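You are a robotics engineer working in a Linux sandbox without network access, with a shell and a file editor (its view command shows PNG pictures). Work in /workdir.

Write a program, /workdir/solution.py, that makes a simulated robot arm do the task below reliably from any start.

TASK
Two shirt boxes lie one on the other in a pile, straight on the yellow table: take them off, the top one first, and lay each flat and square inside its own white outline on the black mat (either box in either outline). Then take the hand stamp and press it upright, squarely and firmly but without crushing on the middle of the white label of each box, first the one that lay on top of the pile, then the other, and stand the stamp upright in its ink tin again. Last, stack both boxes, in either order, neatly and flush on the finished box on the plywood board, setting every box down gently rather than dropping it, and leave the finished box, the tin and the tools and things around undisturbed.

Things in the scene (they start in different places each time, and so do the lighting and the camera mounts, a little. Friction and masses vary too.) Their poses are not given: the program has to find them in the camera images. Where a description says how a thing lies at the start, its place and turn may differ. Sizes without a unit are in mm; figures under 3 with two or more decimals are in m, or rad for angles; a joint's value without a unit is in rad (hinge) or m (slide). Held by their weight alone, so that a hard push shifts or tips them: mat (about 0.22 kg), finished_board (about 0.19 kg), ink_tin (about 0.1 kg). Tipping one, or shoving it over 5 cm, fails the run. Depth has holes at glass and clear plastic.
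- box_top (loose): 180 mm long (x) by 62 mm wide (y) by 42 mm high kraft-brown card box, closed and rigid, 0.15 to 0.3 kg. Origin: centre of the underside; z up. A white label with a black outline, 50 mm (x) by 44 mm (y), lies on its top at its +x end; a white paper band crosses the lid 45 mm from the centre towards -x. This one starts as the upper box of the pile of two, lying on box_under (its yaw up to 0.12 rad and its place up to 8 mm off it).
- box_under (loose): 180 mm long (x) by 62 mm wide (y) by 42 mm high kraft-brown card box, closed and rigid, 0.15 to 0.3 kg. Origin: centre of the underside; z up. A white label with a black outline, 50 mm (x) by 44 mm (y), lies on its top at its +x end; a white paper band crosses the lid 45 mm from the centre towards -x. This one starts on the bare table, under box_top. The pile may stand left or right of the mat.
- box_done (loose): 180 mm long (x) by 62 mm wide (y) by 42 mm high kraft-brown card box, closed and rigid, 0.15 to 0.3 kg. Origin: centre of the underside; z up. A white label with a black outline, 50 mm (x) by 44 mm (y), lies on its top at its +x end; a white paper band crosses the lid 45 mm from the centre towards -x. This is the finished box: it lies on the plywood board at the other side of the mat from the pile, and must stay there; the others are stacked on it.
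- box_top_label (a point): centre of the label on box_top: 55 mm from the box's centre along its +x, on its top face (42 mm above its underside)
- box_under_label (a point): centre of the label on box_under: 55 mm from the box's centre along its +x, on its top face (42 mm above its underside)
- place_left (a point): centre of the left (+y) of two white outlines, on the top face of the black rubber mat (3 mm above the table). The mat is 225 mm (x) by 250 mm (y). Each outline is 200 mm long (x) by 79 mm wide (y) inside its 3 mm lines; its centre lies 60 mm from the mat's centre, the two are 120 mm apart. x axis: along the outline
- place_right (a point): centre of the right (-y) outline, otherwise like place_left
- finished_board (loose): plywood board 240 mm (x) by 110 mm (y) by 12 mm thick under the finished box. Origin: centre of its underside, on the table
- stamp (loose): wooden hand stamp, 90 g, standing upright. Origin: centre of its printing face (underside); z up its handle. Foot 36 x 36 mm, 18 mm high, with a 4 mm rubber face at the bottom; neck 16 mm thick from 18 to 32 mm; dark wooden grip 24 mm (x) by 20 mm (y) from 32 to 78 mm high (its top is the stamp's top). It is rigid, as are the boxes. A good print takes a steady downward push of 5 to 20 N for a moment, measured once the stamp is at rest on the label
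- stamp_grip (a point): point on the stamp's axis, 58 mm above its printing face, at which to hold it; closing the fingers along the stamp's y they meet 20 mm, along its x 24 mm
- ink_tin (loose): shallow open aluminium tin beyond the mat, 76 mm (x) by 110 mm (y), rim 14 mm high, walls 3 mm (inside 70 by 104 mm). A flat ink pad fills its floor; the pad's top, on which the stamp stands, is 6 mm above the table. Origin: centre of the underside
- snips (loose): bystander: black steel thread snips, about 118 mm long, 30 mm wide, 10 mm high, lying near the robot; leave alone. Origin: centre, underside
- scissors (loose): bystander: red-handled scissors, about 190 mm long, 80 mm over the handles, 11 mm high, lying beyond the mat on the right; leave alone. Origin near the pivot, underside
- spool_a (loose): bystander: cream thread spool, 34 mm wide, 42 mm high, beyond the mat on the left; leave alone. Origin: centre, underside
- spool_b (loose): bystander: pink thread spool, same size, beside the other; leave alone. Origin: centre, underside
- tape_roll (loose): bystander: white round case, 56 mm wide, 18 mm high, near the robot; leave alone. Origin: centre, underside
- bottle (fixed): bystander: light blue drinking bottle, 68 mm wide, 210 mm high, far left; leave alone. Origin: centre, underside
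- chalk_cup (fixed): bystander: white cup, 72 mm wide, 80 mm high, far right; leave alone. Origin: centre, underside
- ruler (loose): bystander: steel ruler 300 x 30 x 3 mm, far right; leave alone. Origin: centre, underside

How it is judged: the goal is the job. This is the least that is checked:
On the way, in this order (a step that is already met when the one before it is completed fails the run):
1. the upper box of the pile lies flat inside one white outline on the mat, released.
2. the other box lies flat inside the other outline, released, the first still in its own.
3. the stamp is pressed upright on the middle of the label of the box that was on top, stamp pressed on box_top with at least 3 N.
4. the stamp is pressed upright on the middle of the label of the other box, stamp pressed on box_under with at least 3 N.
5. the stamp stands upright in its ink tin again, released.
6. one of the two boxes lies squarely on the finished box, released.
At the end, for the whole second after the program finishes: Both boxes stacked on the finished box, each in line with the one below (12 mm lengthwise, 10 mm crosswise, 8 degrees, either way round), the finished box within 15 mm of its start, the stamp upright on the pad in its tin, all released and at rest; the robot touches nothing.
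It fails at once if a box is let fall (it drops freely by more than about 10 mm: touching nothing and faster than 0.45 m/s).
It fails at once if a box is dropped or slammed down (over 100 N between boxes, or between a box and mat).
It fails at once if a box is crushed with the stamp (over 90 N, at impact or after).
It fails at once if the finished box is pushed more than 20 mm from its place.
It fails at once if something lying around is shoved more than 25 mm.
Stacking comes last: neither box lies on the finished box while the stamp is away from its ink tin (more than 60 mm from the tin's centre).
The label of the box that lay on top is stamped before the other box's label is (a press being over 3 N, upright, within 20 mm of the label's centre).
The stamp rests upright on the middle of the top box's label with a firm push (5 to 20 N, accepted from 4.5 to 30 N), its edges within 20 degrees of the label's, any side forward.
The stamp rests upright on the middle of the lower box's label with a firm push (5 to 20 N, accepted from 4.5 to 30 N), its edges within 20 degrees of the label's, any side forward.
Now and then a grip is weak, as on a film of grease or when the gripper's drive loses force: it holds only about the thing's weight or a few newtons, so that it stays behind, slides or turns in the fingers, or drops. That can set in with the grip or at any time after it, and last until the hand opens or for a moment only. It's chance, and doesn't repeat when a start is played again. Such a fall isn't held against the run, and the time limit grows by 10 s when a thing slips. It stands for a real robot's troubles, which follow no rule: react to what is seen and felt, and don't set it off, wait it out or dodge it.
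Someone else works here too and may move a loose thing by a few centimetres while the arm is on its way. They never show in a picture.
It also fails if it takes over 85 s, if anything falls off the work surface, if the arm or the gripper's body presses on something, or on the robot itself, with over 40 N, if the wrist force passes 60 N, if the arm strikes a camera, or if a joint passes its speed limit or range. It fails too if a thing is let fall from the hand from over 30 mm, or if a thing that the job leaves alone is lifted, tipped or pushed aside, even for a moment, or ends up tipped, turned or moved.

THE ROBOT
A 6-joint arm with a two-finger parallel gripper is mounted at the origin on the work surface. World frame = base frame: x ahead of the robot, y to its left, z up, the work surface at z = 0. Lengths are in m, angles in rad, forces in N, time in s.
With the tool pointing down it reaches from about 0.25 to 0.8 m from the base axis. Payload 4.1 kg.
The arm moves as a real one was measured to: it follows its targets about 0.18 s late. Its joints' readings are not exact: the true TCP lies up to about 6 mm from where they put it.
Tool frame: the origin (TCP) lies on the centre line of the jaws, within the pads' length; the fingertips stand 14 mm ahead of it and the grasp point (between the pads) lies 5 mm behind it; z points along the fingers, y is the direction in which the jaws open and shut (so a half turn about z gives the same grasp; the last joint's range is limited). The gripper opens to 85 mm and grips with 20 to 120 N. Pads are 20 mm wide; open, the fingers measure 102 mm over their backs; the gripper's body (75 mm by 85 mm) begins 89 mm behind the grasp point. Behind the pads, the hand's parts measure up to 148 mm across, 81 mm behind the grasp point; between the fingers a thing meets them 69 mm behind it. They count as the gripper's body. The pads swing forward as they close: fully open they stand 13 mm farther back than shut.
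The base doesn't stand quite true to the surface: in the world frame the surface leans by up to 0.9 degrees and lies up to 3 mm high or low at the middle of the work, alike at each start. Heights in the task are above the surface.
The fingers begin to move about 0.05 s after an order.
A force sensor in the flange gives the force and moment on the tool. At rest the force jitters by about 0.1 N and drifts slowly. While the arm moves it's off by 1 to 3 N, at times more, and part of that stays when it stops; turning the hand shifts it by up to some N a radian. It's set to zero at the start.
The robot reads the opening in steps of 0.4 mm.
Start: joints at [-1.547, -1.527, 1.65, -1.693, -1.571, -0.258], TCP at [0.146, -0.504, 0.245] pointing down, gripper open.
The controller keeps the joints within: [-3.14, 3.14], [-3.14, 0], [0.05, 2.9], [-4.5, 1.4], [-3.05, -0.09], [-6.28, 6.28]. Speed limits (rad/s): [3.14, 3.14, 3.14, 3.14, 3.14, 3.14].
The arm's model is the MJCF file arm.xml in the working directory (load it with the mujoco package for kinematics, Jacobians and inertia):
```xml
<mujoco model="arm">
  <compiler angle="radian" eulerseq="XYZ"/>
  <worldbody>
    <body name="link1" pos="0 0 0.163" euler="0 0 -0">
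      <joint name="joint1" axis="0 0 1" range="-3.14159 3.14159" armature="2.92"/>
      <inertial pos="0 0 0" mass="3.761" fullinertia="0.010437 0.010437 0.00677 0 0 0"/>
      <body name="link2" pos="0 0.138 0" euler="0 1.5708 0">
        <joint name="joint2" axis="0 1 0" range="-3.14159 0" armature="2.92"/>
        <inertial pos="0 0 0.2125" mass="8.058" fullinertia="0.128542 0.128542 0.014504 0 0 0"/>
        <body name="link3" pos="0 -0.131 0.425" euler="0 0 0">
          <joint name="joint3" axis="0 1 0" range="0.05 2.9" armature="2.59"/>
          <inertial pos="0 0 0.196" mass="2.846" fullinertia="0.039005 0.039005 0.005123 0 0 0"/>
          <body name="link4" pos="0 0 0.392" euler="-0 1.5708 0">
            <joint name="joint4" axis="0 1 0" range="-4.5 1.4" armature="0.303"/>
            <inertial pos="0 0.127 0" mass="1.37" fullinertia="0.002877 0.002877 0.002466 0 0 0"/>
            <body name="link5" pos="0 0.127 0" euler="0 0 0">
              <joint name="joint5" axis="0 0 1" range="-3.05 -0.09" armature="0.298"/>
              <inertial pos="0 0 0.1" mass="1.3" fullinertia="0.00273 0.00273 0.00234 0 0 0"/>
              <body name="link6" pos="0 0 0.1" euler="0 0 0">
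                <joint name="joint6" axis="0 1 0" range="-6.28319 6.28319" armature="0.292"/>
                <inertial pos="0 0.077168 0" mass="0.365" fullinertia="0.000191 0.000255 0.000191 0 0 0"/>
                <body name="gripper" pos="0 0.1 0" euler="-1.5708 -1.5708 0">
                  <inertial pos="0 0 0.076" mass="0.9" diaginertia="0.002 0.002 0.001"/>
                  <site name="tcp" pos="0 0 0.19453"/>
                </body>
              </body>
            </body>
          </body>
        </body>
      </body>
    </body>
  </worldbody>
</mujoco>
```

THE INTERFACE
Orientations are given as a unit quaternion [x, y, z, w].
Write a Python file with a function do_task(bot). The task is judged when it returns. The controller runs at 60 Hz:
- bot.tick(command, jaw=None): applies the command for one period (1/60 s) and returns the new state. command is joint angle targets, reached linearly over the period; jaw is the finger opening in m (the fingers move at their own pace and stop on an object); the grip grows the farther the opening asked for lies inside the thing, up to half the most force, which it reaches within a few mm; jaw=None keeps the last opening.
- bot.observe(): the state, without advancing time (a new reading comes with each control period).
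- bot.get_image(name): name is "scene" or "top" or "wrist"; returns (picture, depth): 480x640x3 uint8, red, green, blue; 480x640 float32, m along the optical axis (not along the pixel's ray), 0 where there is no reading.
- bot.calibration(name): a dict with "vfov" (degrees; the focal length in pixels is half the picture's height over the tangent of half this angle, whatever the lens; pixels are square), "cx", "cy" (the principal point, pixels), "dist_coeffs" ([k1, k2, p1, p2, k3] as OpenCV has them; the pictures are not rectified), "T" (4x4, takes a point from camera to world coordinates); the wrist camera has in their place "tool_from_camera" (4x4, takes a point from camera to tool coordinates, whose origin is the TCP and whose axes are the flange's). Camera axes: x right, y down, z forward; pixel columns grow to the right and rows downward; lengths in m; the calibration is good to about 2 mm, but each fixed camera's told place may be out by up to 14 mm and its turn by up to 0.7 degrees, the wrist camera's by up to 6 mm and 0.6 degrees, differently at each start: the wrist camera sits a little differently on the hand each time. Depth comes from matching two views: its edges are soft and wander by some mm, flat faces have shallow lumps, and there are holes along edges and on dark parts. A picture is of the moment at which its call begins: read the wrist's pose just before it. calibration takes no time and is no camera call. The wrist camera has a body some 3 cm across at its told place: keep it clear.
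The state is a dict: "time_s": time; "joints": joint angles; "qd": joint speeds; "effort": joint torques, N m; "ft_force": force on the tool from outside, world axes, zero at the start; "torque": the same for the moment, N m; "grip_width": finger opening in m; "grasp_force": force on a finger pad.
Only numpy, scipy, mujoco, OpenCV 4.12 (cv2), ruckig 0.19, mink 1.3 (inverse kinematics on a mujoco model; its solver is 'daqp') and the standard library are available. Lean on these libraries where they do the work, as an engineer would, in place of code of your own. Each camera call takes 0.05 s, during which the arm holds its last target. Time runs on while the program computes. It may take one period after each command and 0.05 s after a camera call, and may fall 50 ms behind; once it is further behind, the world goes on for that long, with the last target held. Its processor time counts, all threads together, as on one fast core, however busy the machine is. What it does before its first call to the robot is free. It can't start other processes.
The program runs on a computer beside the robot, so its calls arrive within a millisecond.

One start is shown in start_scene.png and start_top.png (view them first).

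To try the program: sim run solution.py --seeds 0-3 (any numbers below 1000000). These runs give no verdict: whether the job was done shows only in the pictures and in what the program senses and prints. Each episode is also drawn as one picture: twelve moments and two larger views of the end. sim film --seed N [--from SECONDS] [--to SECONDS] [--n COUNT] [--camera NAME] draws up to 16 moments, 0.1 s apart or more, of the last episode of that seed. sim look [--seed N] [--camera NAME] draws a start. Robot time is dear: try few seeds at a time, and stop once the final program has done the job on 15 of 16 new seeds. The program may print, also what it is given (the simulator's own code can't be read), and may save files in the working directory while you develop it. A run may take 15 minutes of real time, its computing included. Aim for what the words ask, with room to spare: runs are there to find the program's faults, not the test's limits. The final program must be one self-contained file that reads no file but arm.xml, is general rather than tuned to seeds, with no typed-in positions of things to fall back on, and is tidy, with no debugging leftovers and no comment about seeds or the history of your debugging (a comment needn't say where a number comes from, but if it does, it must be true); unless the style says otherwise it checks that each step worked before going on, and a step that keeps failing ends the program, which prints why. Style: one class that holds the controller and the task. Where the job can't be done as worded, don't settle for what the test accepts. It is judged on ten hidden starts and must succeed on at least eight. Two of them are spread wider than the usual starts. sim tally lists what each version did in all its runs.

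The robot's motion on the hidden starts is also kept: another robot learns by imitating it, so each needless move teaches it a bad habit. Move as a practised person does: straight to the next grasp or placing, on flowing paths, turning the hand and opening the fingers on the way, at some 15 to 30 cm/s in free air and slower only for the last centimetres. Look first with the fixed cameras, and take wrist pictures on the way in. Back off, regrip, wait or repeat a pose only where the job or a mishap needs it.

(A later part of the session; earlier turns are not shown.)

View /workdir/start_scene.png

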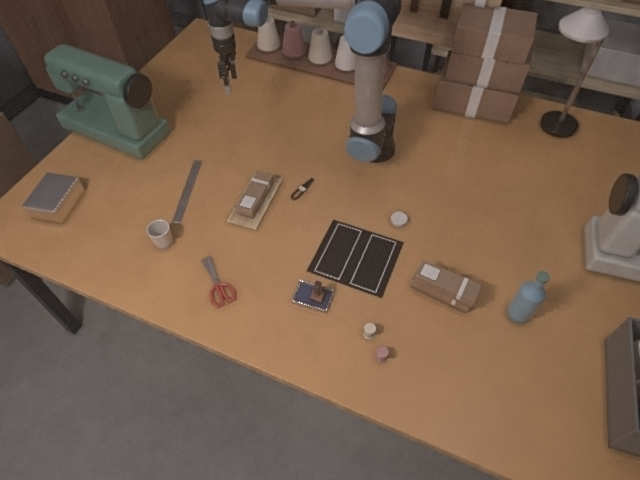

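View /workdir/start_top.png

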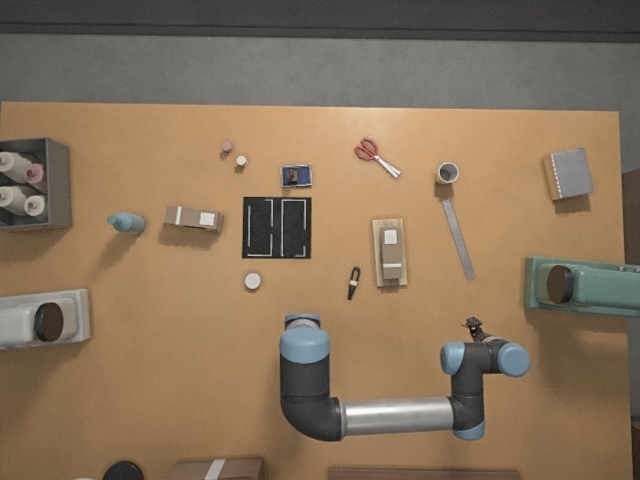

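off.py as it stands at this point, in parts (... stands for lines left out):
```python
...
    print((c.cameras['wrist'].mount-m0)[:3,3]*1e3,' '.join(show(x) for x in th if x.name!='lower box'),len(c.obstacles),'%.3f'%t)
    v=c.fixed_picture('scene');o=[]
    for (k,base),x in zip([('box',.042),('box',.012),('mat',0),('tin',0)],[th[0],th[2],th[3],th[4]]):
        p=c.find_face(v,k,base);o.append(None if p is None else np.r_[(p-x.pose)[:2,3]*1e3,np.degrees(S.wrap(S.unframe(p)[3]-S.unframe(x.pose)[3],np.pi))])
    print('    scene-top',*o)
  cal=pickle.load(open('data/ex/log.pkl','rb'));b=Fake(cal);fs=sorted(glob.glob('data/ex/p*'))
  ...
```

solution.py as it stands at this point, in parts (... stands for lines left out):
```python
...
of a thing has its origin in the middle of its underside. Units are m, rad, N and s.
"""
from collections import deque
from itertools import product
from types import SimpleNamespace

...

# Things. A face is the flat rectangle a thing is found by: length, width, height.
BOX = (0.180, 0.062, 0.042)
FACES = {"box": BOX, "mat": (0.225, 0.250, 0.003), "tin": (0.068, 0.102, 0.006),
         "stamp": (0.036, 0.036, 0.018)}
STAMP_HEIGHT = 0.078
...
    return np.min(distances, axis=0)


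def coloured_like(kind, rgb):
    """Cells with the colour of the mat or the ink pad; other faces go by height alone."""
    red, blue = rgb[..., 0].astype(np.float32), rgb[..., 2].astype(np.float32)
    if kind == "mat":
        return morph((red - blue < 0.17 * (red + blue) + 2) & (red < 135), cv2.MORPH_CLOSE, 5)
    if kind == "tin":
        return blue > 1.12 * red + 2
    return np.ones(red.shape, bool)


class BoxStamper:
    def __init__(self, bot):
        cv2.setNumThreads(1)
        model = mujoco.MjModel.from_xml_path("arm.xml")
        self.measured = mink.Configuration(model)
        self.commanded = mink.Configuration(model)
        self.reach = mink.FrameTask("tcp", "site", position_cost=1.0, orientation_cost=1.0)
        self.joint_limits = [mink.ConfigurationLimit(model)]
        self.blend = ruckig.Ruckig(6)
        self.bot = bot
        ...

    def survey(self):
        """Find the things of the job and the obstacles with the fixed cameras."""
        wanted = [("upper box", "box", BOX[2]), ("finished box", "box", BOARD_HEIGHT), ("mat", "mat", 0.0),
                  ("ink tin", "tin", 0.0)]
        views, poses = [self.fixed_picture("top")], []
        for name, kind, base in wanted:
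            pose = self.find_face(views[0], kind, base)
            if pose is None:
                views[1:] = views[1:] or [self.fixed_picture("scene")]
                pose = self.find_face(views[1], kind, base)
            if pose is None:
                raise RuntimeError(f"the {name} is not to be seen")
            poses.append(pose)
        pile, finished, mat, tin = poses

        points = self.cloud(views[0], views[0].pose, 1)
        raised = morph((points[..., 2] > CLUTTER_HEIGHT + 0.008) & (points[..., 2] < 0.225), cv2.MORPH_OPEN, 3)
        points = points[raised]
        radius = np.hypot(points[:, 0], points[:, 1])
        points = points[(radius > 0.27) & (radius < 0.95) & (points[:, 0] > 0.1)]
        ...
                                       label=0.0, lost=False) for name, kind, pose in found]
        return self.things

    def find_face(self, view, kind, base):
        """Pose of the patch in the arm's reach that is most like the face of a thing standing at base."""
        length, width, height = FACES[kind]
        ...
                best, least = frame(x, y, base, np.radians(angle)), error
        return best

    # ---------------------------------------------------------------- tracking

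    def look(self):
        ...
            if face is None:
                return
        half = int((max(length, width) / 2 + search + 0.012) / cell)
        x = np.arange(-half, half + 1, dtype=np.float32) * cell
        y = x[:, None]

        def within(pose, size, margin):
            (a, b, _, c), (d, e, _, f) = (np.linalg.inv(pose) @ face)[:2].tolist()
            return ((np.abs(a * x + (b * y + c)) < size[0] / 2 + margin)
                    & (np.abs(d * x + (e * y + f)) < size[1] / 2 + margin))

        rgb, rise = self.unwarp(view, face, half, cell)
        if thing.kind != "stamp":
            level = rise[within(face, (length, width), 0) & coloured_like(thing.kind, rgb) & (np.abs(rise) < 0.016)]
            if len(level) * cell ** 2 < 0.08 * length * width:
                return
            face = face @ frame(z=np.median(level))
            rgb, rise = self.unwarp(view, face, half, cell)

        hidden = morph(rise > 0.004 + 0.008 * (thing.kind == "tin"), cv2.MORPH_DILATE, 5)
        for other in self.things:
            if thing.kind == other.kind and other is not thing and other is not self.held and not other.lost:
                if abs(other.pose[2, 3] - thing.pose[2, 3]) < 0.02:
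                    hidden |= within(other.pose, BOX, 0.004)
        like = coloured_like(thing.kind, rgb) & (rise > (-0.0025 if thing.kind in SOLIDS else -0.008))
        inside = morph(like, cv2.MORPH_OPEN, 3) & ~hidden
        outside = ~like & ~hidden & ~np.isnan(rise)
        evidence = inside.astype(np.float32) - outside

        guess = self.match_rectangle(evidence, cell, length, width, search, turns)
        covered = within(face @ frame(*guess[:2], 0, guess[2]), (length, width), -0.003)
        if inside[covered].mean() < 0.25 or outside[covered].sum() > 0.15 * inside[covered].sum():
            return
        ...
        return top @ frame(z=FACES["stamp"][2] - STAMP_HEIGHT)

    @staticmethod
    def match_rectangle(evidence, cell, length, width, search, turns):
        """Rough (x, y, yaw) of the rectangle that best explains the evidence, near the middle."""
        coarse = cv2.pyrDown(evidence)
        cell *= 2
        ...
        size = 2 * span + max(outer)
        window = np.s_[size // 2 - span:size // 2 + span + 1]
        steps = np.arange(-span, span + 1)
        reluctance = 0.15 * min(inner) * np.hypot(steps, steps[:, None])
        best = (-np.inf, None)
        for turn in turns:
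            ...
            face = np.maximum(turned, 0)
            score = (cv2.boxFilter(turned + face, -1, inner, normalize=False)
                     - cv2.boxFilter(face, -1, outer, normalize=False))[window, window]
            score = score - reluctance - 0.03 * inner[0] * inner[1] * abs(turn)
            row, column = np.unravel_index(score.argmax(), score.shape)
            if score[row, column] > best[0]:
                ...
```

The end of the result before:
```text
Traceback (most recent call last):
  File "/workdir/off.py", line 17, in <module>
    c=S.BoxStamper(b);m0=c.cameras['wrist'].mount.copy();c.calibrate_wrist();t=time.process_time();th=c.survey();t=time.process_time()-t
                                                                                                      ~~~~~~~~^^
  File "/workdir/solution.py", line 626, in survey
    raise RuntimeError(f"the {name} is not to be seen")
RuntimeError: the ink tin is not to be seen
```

```bash
cd /workdir; cat > a7.py <<'E'
from off import *
o=[]
for f in sorted(glob.glob('data/start*'),key=lambda f:int(f.split('_')[1])):
    d=pickle.load(open(f,'rb'));b=Fake({n:d[n+'_cal'] for n in('top','scene','wrist')});b.state=d['state'];b.img=d
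    c=S.BoxStamper(b);r=[]
    for n in('top','scene'):
        v=c.fixed_picture(n);m=c.find_face(v,'mat',0)
        rgb,rise=c.unwarp(v,S.frame(m[0,3]+.17,m[1,3],.006),40,.003)
        k=S.coloured_like('tin',rgb);print(n,np.median(rgb[k],axis=0),np.median(rgb.reshape(-1,3),axis=0),end=' ')
        r+=[rgb[...,::-1],np.dstack([k*255,(abs(rise)<.011)*100,k*255]).astype('u1')]
    print();o.append(np.hstack(r))
cv2.imwrite('pics/f.png',cv2.resize(np.vstack([np.hstack(o[k:k+2]) for k in range(0,12,2)]),None,fx=2.5,fy=2.5,interpolation=0))
E
python a7.py
```

View /workdir/pics/f.png

```text
top [66. 70. 84.] [182. 146. 105.] scene [73. 72. 84.] [144. 118.  89.] 
top [74. 80. 96.] [174. 142. 104.] scene [64. 68. 84.] [143. 116.  88.] 
top [57. 61. 74.] [142. 114.  86.] 
Traceback (most recent call last):
  File "/workdir/a7.py", line 8, in <module>
    rgb,rise=c.unwarp(v,S.frame(m[0,3]+.17,m[1,3],.006),40,.003)
                                ~^^^^^
TypeError: 'NoneType' object is not subscriptable
```

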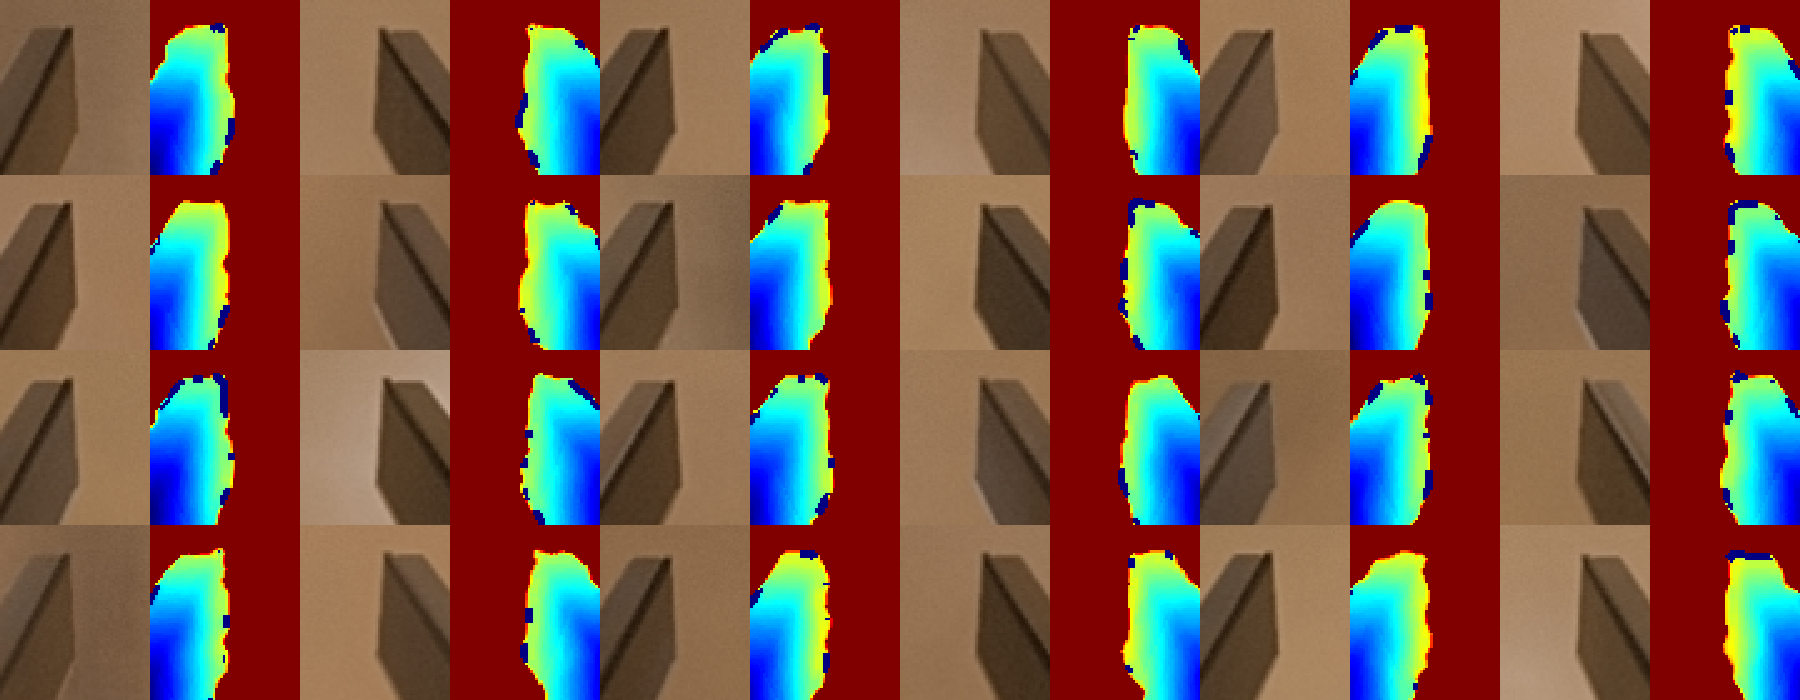

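```bash
cd /workdir; cat > a7.py <<'E'
from off import *
o=[]
for f in sorted(glob.glob('data/start*'),key=lambda f:int(f.split('_')[1])):
    d=pickle.load(open(f,'rb'));b=Fake({n:d[n+'_cal'] for n in('top','scene','wrist')});b.state=d['state'];b.img=d
    c=S.BoxStamper(b);r=[]
    for n in('top','scene'):
        v=c.fixed_picture(n)
        rgb,rise=c.unwarp(v,S.frame(.53,0,.006),70,.003)
        k=S.coloured_like('tin',rgb);m=S.coloured_like('mat',rgb);g=rgb.astype(float);q=(g[...,0]-g[...,2])/(g[...,0]+g[...,2]+1)
        r+=[rgb[...,::-1],np.dstack([k*255,m*100,(rise>.011)*255]).astype('u1'),cv2.applyColorMap(np.clip((q+.2)/.6*255,0,255).astype('u1'),cv2.COLORMAP_TURBO)]
    o.append(np.hstack(r))
cv2.imwrite('pics/f.png',cv2.resize(np.vstack([np.hstack(o[k:k+2]) for k in range(0,12,2)]),None,fx=1.15,fy=1.15,interpolation=0))
E
python a7.py
```

View /workdir/pics/f.png

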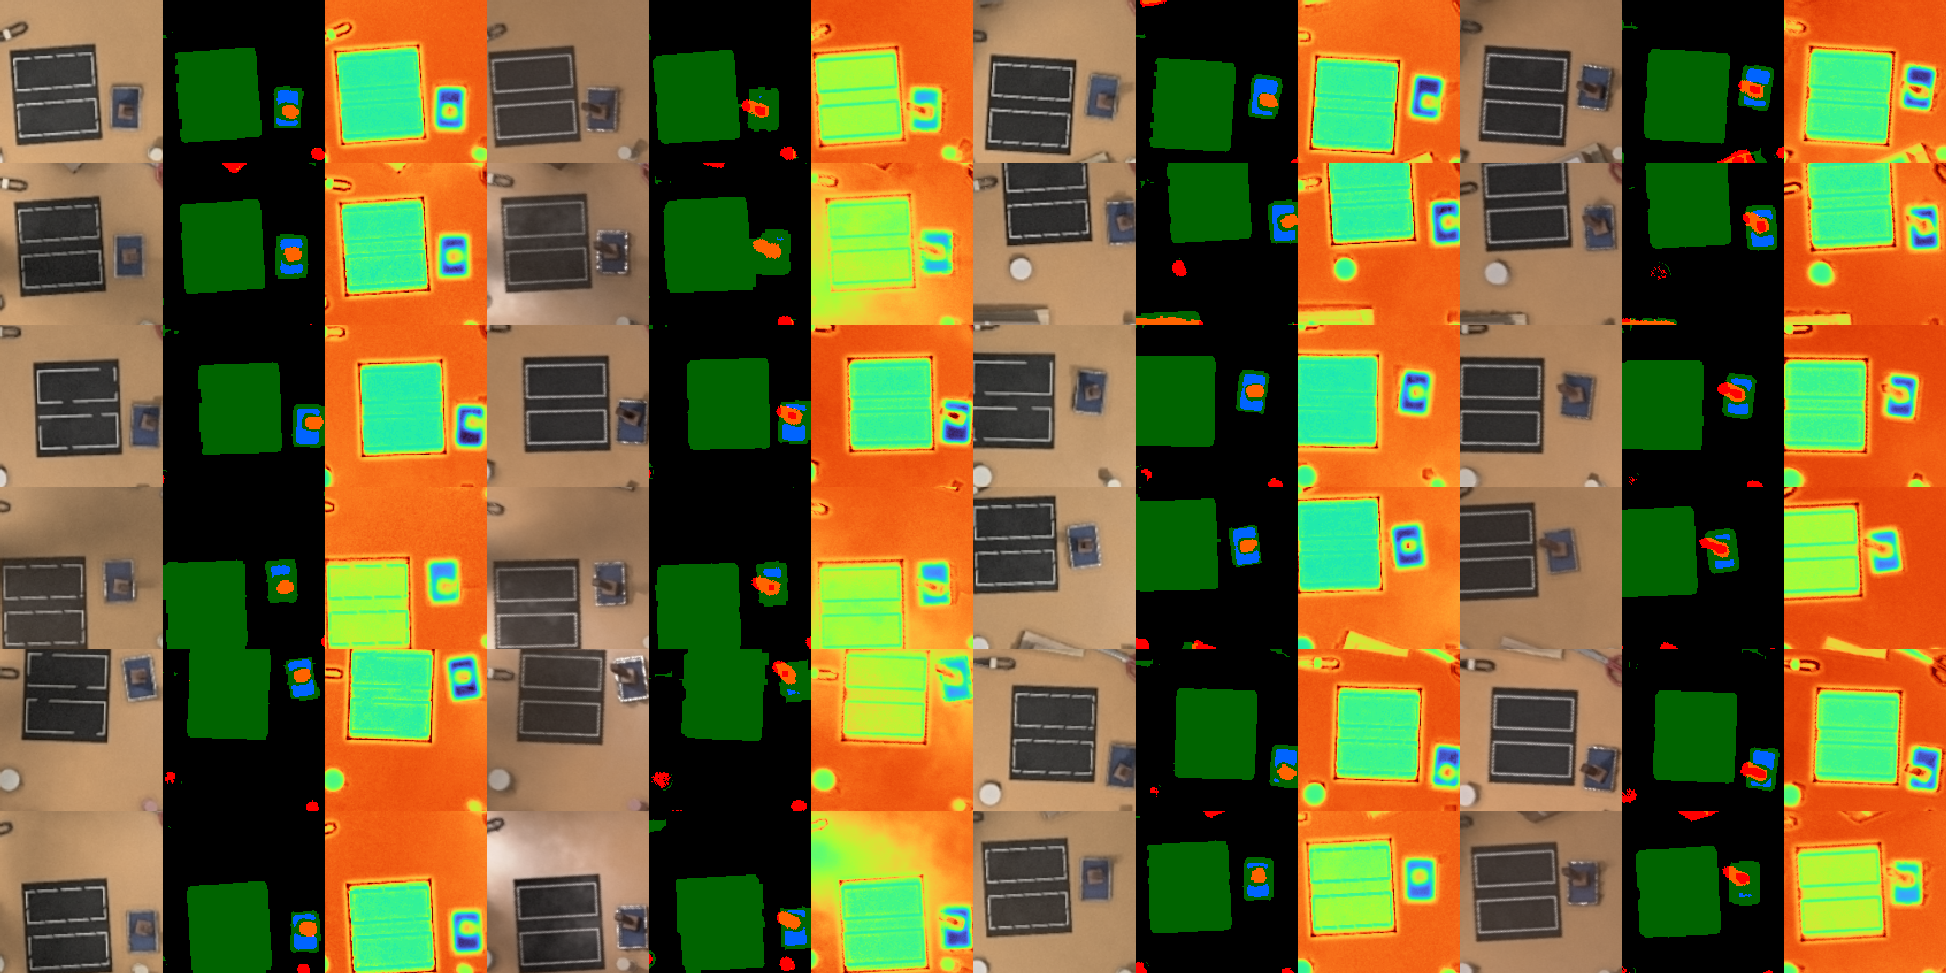

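```bash
cd /workdir; python - <<'E'
s=open('solution.py').read()
def rep(a,b):
    global s
    assert s.count(a)==1,(s.count(a),a);s=s.replace(a,b)
def between(a,b,new):
    global s
    i=s.index(a);j=s.index(b,i);s=s[:i]+new+s[j:]
between('def coloured_like','class BoxStamper','''def coloured_like(kind, rgb):
    """The mat and the ink pad are neither yellow nor bright; other faces go by height alone."""
    if kind in SOLIDS:
        return np.ones(rgb.shape[:2], bool)
    red, blue = rgb[..., 0].astype(int), rgb[..., 2].astype(int)
    return morph((red - blue < 24) & (red < 140), cv2.MORPH_CLOSE, 5)


def footprint(plane, half, cell, pose, size, margin=0.0):
    """Cells of a square grid in a plane that lie within a rectangle at pose."""
    x = np.arange(-half, half + 1, dtype=np.float32) * cell
    y = x[:, None]
    (a, b, _, c), (d, e, _, f) = (np.linalg.inv(pose) @ plane)[:2].tolist()
    return ((np.abs(a * x + (b * y + c)) < size[0] / 2 + margin)
            & (np.abs(d * x + (e * y + f)) < size[1] / 2 + margin))


''')
rep('"tin": (0.068, 0.102, 0.006)','"tin": (0.072, 0.106, 0.006)')
between('        wanted = [("upper box"','        points = self.cloud(views[0]','''        views, poses = [self.fixed_picture("top")], []
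        for name, kind, base in [("pile", "box", BOX[2]), ("finished box", "box", BOARD_HEIGHT),
                                 ("mat", "mat", 0.0), ("ink tin", "tin", 0.0)]:
            taken = poses[-1] if kind == "tin" else None
            pose = self.find_face(views[0], kind, base, taken)
            if pose is None:
                views[1:] = views[1:] or [self.fixed_picture("scene")]
                pose = self.find_face(views[1], kind, base, taken)
            if pose is None:
                raise RuntimeError(f"the {name} is not to be seen")
            poses.append(pose)
        pile, finished, mat, tin = poses

''')
between('    def find_face','    # ---------------------------------------------------------------- tracking','''    def find_face(self, view, kind, base, mat=None):
        """Pose of the thing in the arm's reach that stands at height base and is not the mat."""
        length, width, height = FACES[kind]
        half, cell = 235, 0.003
        plane = frame(x=0.5, z=base + height)
        rgb, rise = self.unwarp(view, plane, half, cell)
        like = coloured_like(kind, rgb) & (np.abs(rise) < 0.011) & footprint(plane, half, cell, plane, (0.7, 1.4))
        hidden = ~(rise < 0.011)
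        if mat is not None:
            like &= ~footprint(plane, half, cell, mat, FACES["mat"], 0.004)
        evidence = np.where(like, 1, np.where(hidden, 0, -1)).astype(np.float32)
        guess = self.match_rectangle(evidence, cell, length, width, half * cell, np.radians(np.arange(-90, 90, 6)), 0.0)
        guess, _ = self.fit_edges(evidence, np.zeros_like(hidden), cell, length / 2, width / 2, guess, guess, 0.0)
        pose = plane @ frame(*guess[:2], -height, guess[2])
        return pose if like[footprint(plane, half, cell, pose, (length, width))].mean() > 0.5 else None

''')
between('        x = np.arange(-half, half + 1, dtype=np.float32) * cell\n        y = x[:, None]\n\n        def within','        rgb, rise = self.unwarp(view, face','        within = partial(footprint, face, half, cell)\n')
rep('from itertools','from functools import partial\nfrom itertools')
between('        for other in self.things:\n            if thing.kind == other.kind','        like = coloured_like(thing.kind, rgb) & (rise >','''        for other in self.things:
            level_with_it = abs(other.pose[2, 3] + FACES[other.kind][2] - face[2, 3]) < 0.012
            if level_with_it and other is not thing and other is not self.held and not other.lost:
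                hidden |= within(other.pose, FACES[other.kind], 0.004)
''')
rep('search, turns)\n        covered','search, turns, 0.15)\n        covered')
rep('''search, turns):
        """Rough (x, y, yaw) of the rectangle that best explains the evidence, near the middle."""''','''search, turns, reluctance):
        """Rough (x, y, yaw) of the rectangle that best explains the evidence.

        Evidence is 1 on the face, -1 beside it and 0 where hidden. Reluctance keeps the
        rectangle from leaving the middle of the grid, or turning, without good reason.
        """''')
rep('reluctance = 0.15 * min(inner) * np.hypot(steps, steps[:, None])','distance = np.hypot(steps, steps[:, None])')
rep('score = score - reluctance - 0.03 * inner[0] * inner[1] * abs(turn)','score = score - reluctance * min(inner) * (distance + 0.2 * max(inner) * abs(turn))')
open('solution.py','w').write(s)
E
sed -i 's/p=c.find_face(v,k,base)/p=c.find_face(v,k,base,pm if k=="tin" else None);pm=p/' off.py; python off.py
```

```text
[ 4.5  2.1 -3.3] upper[461.3 -410.4 42.0 -6.3° c0] finis[614.4 327.9 12.0 -16.7° c0] mat[463.8 34.5 0.0 -4.9° c0] ink t[645.3 68.7 0.0 1.3° c0] stamp[645.4 75.3 6.0 1.3° c0] 301 0.250
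    scene-top [-17.9   4.3  -0.3] [-17.9   6.6   0.2] [-17.6   4.3  -0.9] [-27.1   4.6  -0.1]
[ 3.8 -3.3 -1.6] upper[347.1 -285.5 42.0 80.5° c0] finis[570.7 276.7 12.0 -25.2° c0] mat[469.2 61.3 0.0 4.0° c0] ink t[654.6 40.3 0.0 8.5° c0] stamp[655.6 47.8 6.0 8.5° c0] 289 0.250
    scene-top [ 24.5 -23.4  -2.3] [ 24.9 -22.2  -0.4] [ 18.2 -24.5  -0.4] [ 17.1 -24.3  -0.2]
[-0.5  0.6  2.7] upper[456.3 -261.9 42.0 44.2° c0] finis[509.1 438.4 12.0 19.0° c0] mat[475.4 7.4 0.0 -3.5° c0] ink t[655.2 32.3 0.0 -0.2° c0] stamp[651.2 28.3 6.0 -0.2° c0] 281 0.243
    scene-top [ 4.4 -6.7 -0. ] [-5.1 -7.5  1.9] [-3.  -9.1  0.8] [-7.6 -8.6 -0.6]
[ 6.   1.6 -0.4] upper[441.8 -398.3 42.0 11.8° c0] finis[399.5 228.4 12.0 0.7° c0] mat[509.6 -123.5 0.0 -3.6° c0] ink t[705.4 -55.1 0.0 -3.4° c0] stamp[709.5 -57.6 6.0 -3.4° c0] 274 0.228
    scene-top [-16.9  13.4   1.9] [-15.7  15.    0.4] [-19.3  13.7   0.3] [-21.6  14.9   1.9]
[-2.9  1.8  1.2] upper[389.5 389.5 42.0 36.8° c0] finis[413.7 -362.4 12.0 -42.0° c0] mat[521.0 6.8 0.0 -2.2° c0] ink t[697.3 52.7 0.0 1.0° c0] stamp[703.4 41.1 6.0 1.0° c0] 277 0.259
    scene-top [  5.  -10.7   1.6] [ 14.1 -10.2   1.6] [  8.4 -13.1  -0. ] [ 1.7 -9.7  2.8]
[ 0.4  0.5 -4. ] upper[521.0 -333.7 42.0 -30.1° c0] finis[454.1 386.2 12.0 -16.0° c0] mat[418.2 -12.9 0.0 0.6° c0] ink t[623.7 -36.1 0.0 7.5° c0] stamp[624.4 -40.2 6.0 7.5° c0] 280 0.238
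    scene-top [ 8.9 13.2  1.2] [ 6.9 12.3  0. ] [ 4.2 10.5  0.6] [ 1.  11.1 -0.4]
[ 1.4  2.2 -5.8] upper[428.4 455.2 42.0 20.2° c0] finis[580.9 -287.8 12.0 17.7° c0] mat[436.5 96.0 0.0 -2.7° c0] ink t[628.3 34.6 0.0 -3.0° c0] stamp[631.2 46.6 6.0 -3.0° c0] 273 0.252
    scene-top [23.3  9.2 -0.6] [22.3  8.5 -0.1] [6.  6.2 2.7] [12.8  5.3  0.3]
[ 1.2 -1.2 -3.7] upper[477.9 -382.2 42.0 -51.2° c0] finis[545.0 252.5 12.0 24.1° c0] mat[425.6 -60.3 0.0 -2.8° c0] ink t[605.3 -57.4 0.0 -8.1° c0] stamp[605.7 -60.5 6.0 -8.1° c0] 290 0.256
    scene-top [-21.3  21.5  -2.4] [-12.1  18.4  -1. ] [-18.3  18.2   0.1] [-24.   13.4   0.6]
[ 2.7 -1.3 -2.1] upper[360.1 290.3 42.0 -32.4° c0] finis[449.3 -389.6 12.0 -29.2° c0] mat[488.5 -94.2 0.0 2.0° c0] ink t[681.2 -135.7 0.0 -9.8° c0] stamp[674.5 -140.6 6.0 -9.8° c0] 275 0.266
    scene-top [24.7  4.  -2. ] [26.9  7.8  0.2] [25.5  2.9  0.9] [12.2 -0.1 -0.8]
[ 1.2  3.  -2.5] upper[536.6 340.7 42.0 21.6° c0] finis[497.4 -259.1 12.0 8.3° c0] mat[528.4 10.1 0.0 1.4° c0] ink t[709.0 94.6 0.0 5.7° c0] stamp[702.3 107.6 6.0 5.7° c0] 295 0.240
    scene-top [-16.6  10.2  -1.8] [-12.7   7.3   0.6] [-21.8   6.5  -1.2] [-23.5   6.7   0.9]
[5.7 2.7 0.7] upper[605.2 332.3 42.0 49.2° c0] finis[514.6 -389.0 12.0 -28.9° c0] mat[492.2 94.0 0.0 -4.1° c0] ink t[689.4 103.2 0.0 -2.4° c0] stamp[690.4 92.3 6.0 -2.4° c0] 269 0.261
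    scene-top [16.5 -7.4  0.3] [20.6 -8.1 -0.3] [ 12.8 -11.9   0.9] [  9.5 -10.5   0.4]
[ 4.5 -3.5  1.1] upper[575.3 -257.9 42.0 -25.5° c0] finis[535.0 373.5 12.0 4.7° c0] mat[462.5 -13.9 0.0 -4.7° c0] ink t[637.2 -33.9 0.0 0.5° c0] stamp[633.2 -42.5 6.0 0.5° c0] 289 0.267
    scene-top [12.1 15.  -1. ] [15.  12.7 -1.8] [ 5.8 11.6  1.5] [ 2.   9.8 -0.3]
upper[460.5 -410.4 42.0 -5.5° c0] lower[460.5 -410.4 0.0 -5.5° c0] finis[613.2 327.5 12.0 -17.2° c0] mat[463.7 34.6 0.0 -4.9° c0] ink t[645.2 68.7 0.0 1.3° c0] stamp[641.5 76.3 6.0 1.3° c0]
3 8ms 
4 16ms upper[459.1 -416.0 41.8 -5.2° c1] 
5 21ms upper[458.9 -416.5 41.4 -6.2° c13] 
6 25ms upper[459.2 -416.8 41.1 -7.0° c24] 
7 25ms upper[458.2 -416.1 40.9 -6.9° c26] 
8 27ms upper[456.9 -415.6 41.1 -6.9° c29] 
9 28ms upper[456.5 -415.3 41.0 -6.9° c27] 
10 26ms upper[456.0 -415.1 40.9 -6.9° c31] 
11 29ms upper[456.3 -415.4 41.1 -6.9° c33] 
12 25ms upper[456.7 -415.8 41.1 -7.0° c35] 
13 25ms upper[456.0 -416.0 41.2 -7.0° c28] 
grip 0.006408613874935798 -0.026226234727086087
14 18ms (array([  5.6, -26.4,   0. ]), 'upper[455.1 -417.4 41.0 -6.9° c28]')
15 20ms (array([  6.1, -26.5,   0. ]), 'upper[455.1 -416.8 89.8 -6.8° c28]')
16 15ms (array([  6.1, -26.5,   0. ]), 'upper[455.1 -414.9 89.7 -6.8° c28]')
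17 14ms (array([  6.1, -26.5,   0. ]), 'upper[456.4 -385.3 89.4 -6.7° c28]')
18 27ms lower[453.9 -411.7 -1.9 -0.3° c15] (array([  6.1, -26.5,   0. ]), 'upper[458.9 -326.6 88.8 -6.4° c28]')
19 23ms lower[453.3 -412.8 -2.5 -0.6° c23] (array([  6.1, -26.4,   0. ]), 'upper[461.4 -264.2 88.1 -6.1° c28]')
20 29ms mat[457.3 31.7 1.0 -5.0° c8] (array([  6.1, -26.4,   0. ]), 'upper[463.8 -201.7 87.3 -5.8° c28]')
21 27ms mat[456.3 31.7 0.9 -4.9° c11] (array([  6.1, -26.4,   0. ]), 'upper[466.1 -139.2 86.4 -5.5° c28]')
22 49ms mat[455.7 31.7 1.2 -4.7° c4] (array([  6.1, -26.4,   0. ]), 'upper[468.6 -76.7 85.6 -5.2° c28]')
23 42ms mat[455.2 31.9 1.1 -4.5° c24] (array([  6.1, -26.4,   0. ]), 'upper[470.9 -14.3 84.8 -4.9° c28]')
24 42ms mat[453.8 32.5 -0.9 -5.1° c44] (array([  6.1, -26.4,   0. ]), 'upper[473.3 47.5 83.9 -4.6° c28]')
25 34ms mat[453.2 33.2 -1.1 -4.8° c25] (array([  6. , -26.4,   0. ]), 'upper[474.3 87.7 83.5 -4.4° c28]')
26 29ms mat[453.7 33.4 -1.1 -4.8° c18] (array([  6.3, -26.4,   0. ]), 'upper[474.7 94.5 83.4 -4.4° c28]')
27 33ms mat[453.5 32.4 -0.9 -5.1° c13] (array([  6. , -26.4,   0. ]), 'upper[474.4 94.6 23.5 -4.4° c28]')
28 21ms mat[453.8 31.1 -0.8 -5.3° c9] (array([  6.1, -26.4,   0. ]), 'upper[474.6 94.6 3.5 -4.4° c28]')
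29 41ms upper[474.8 93.9 3.6 -4.0° c15] mat[453.4 30.7 -0.7 -5.0° c8] 
30 42ms upper[475.1 94.1 3.6 -4.1° c28] mat[453.0 30.6 -0.9 -5.0° c24] 
31 68ms upper[475.4 94.4 3.5 -4.2° c28] mat[452.9 32.2 -1.0 -5.3° c41] ink t[635.9 65.4 -0.3 1.4° c17] 
32 58ms upper[475.5 94.6 3.4 -4.4° c30] mat[453.2 32.6 -0.9 -5.2° c56] ink t[635.7 65.6 -0.3 1.4° c27] 
33 74ms upper[475.4 95.0 3.5 -4.4° c24] mat[453.2 33.0 -0.9 -5.0° c49] ink t[635.5 66.5 0.0 1.6° c52] 
34 89ms upper[475.9 95.1 3.7 -4.0° c25] mat[453.9 33.4 -0.9 -4.7° c44] ink t[635.6 67.6 0.5 1.3° c90] 
35 76ms upper[475.8 95.1 3.8 -3.6° c21] mat[454.9 34.5 -0.8 -4.7° c29] ink t[635.8 68.8 0.9 1.3° c94] 
36 45ms upper[477.1 96.5 3.2 -4.7° c24] mat[455.0 34.6 -0.8 -4.7° c21] ink t[636.2 69.7 1.0 1.4° c83] stamp[636.6 75.6 7.1 3.5° c4] 
37 82ms upper[476.9 96.7 3.1 -4.0° c12] mat[455.6 34.8 -0.8 -4.7° c17] ink t[636.5 70.2 1.0 1.4° c75] stamp[635.8 75.6 7.3 4.4° c4] 
38 78ms upper[476.7 96.9 3.2 -3.6° c9] mat[455.8 34.9 -0.8 -4.6° c14] ink t[636.6 70.4 1.1 1.3° c74] stamp[636.0 75.8 7.2 3.6° c5] 
39 71ms upper[476.5 97.0 3.2 -3.5° c9] mat[455.4 35.2 -0.8 -4.6° c12] ink t[636.6 70.5 1.1 1.4° c75] stamp[635.5 75.8 7.2 3.9° c5] 
40 65ms upper[476.4 96.9 3.2 -3.5° c8] mat[455.6 35.3 -0.8 -4.5° c11] ink t[636.6 70.4 1.0 1.5° c72] stamp[636.0 75.8 7.1 4.2° c5] 
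41 69ms upper[476.3 96.7 3.3 -3.5° c9] mat[455.2 35.2 -0.7 -4.7° c9] ink t[636.1 70.3 1.1 1.6° c75] stamp[635.5 75.7 7.2 4.8° c5] 
42 68ms upper[476.4 96.6 3.4 -3.7° c13] mat[455.2 35.0 -0.6 -4.4° c4] ink t[636.0 70.1 1.1 1.4° c83] stamp[634.9 75.6 7.3 5.1° c5] 
43 61ms upper[476.5 96.6 3.7 -3.7° c7] ink t[635.8 69.6 1.1 1.1° c58] stamp[635.0 75.3 7.3 4.3° c5] 
grip 0.004099430873017392 -0.0661186108997569
44 68ms upper[476.5 96.2 3.7 -3.6° c6] ink t[635.9 69.1 1.1 1.2° c57] (array([  4.1, -66.3,   0. ]), 'stamp[634.4 75.3 7.1 6.1° c5]')
45 78ms upper[476.4 96.2 3.3 -3.7° c18] mat[455.0 35.3 -0.7 -4.8° c2] ink t[636.1 69.2 1.1 1.5° c59] (array([  4. , -66.3,   0. ]), 'stamp[634.1 75.4 76.5 6.1° c5]')
46 66ms upper[476.4 96.3 3.3 -3.8° c22] mat[455.0 35.2 -0.8 -4.5° c0] ink t[636.2 69.2 1.0 1.6° c58] (array([  4.1, -66.3,   0. ]), 'stamp[632.0 75.6 76.5 5.9° c5]')
47 68ms upper[477.6 96.4 3.2 -3.9° c14] mat[454.8 35.5 -0.8 -4.8° c0] ink t[636.8 69.1 1.2 1.6° c70] (array([  4. , -66.3,   0. ]), 'stamp[592.7 81.2 76.8 2.1° c5]')
48 69ms upper[478.6 96.3 3.0 -3.7° c19] mat[455.8 32.1 -0.7 -5.4° c1] ink t[638.1 68.4 1.3 1.3° c92] (array([  4. , -66.3,   0. ]), 'stamp[536.1 89.3 77.0 -3.2° c5]')
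49 71ms upper[477.8 96.1 3.1 -3.6° c25] mat[455.9 30.5 -0.6 -5.3° c2] ink t[638.7 67.9 1.4 1.3° c98] (array([  4. , -66.3,   0. ]), 'stamp[523.4 91.0 76.6 -4.4° c5]')
52 64ms upper[477.6 96.0 3.2 -3.8° c24] mat[456.1 30.2 -0.6 -5.3° c2] ink t[639.2 68.0 1.5 1.3° c98] (array([  4. , -66.3,   0. ]), 'stamp[523.3 91.0 56.7 -4.4° c5]')
53 63ms upper[477.4 96.0 3.1 -3.7° c26] mat[456.2 30.3 -0.6 -5.2° c1] ink t[639.2 68.0 1.4 1.3° c98] (array([  4.1, -66.2,   0. ]), 'stamp[523.5 90.9 45.5 -4.4° c5]')
54 66ms upper[477.3 96.3 3.1 -3.5° c25] mat[456.4 29.8 -0.6 -5.3° c3] ink t[639.0 67.9 1.4 1.4° c98] (array([  4. , -66.3,   0. ]), 'stamp[524.1 92.8 84.5 -3.8° c5]')
55 53ms upper[477.1 96.5 3.2 -3.2° c24] mat[456.3 31.5 -0.9 -5.0° c15] ink t[637.9 67.3 1.0 1.4° c89] (array([  4. , -66.3,   0. ]), 'stamp[538.4 126.3 89.3 7.3° c5]')
56 58ms upper[476.7 96.5 3.0 -3.6° c26] finis[606.2 327.1 15.7 -17.6° c5] mat[455.6 32.1 -0.9 -4.3° c22] ink t[637.0 67.6 0.5 0.9° c55] (array([  4. , -66.3,   0. ]), 'stamp[563.6 187.1 96.8 27.1° c5]')
57 60ms upper[474.9 96.8 2.8 -3.6° c23] finis[605.0 326.9 15.4 -17.1° c14] ink t[635.0 66.0 -0.0 1.2° c37] (array([  4. , -66.3,   0. ]), 'stamp[589.5 250.7 104.6 47.7° c5]')
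58 51ms upper[473.8 96.8 3.0 -3.9° c14] finis[604.1 326.5 15.2 -16.5° c9] ink t[634.0 64.3 -0.5 2.3° c27] (array([  4. , -66.4,   0. ]), 'stamp[612.2 308.7 111.4 66.3° c5]')
59 53ms finis[604.0 327.8 15.2 -17.4° c6] ink t[633.6 63.2 -0.3 2.2° c18] (array([  4. , -66.4,   0. ]), 'stamp[619.1 327.4 113.5 72.3° c5]')
[np.float64(11.15694840302458), np.float64(0.9269984598395703), np.float64(0.423402049509438), 0.0, 0.0, 0.0]
```

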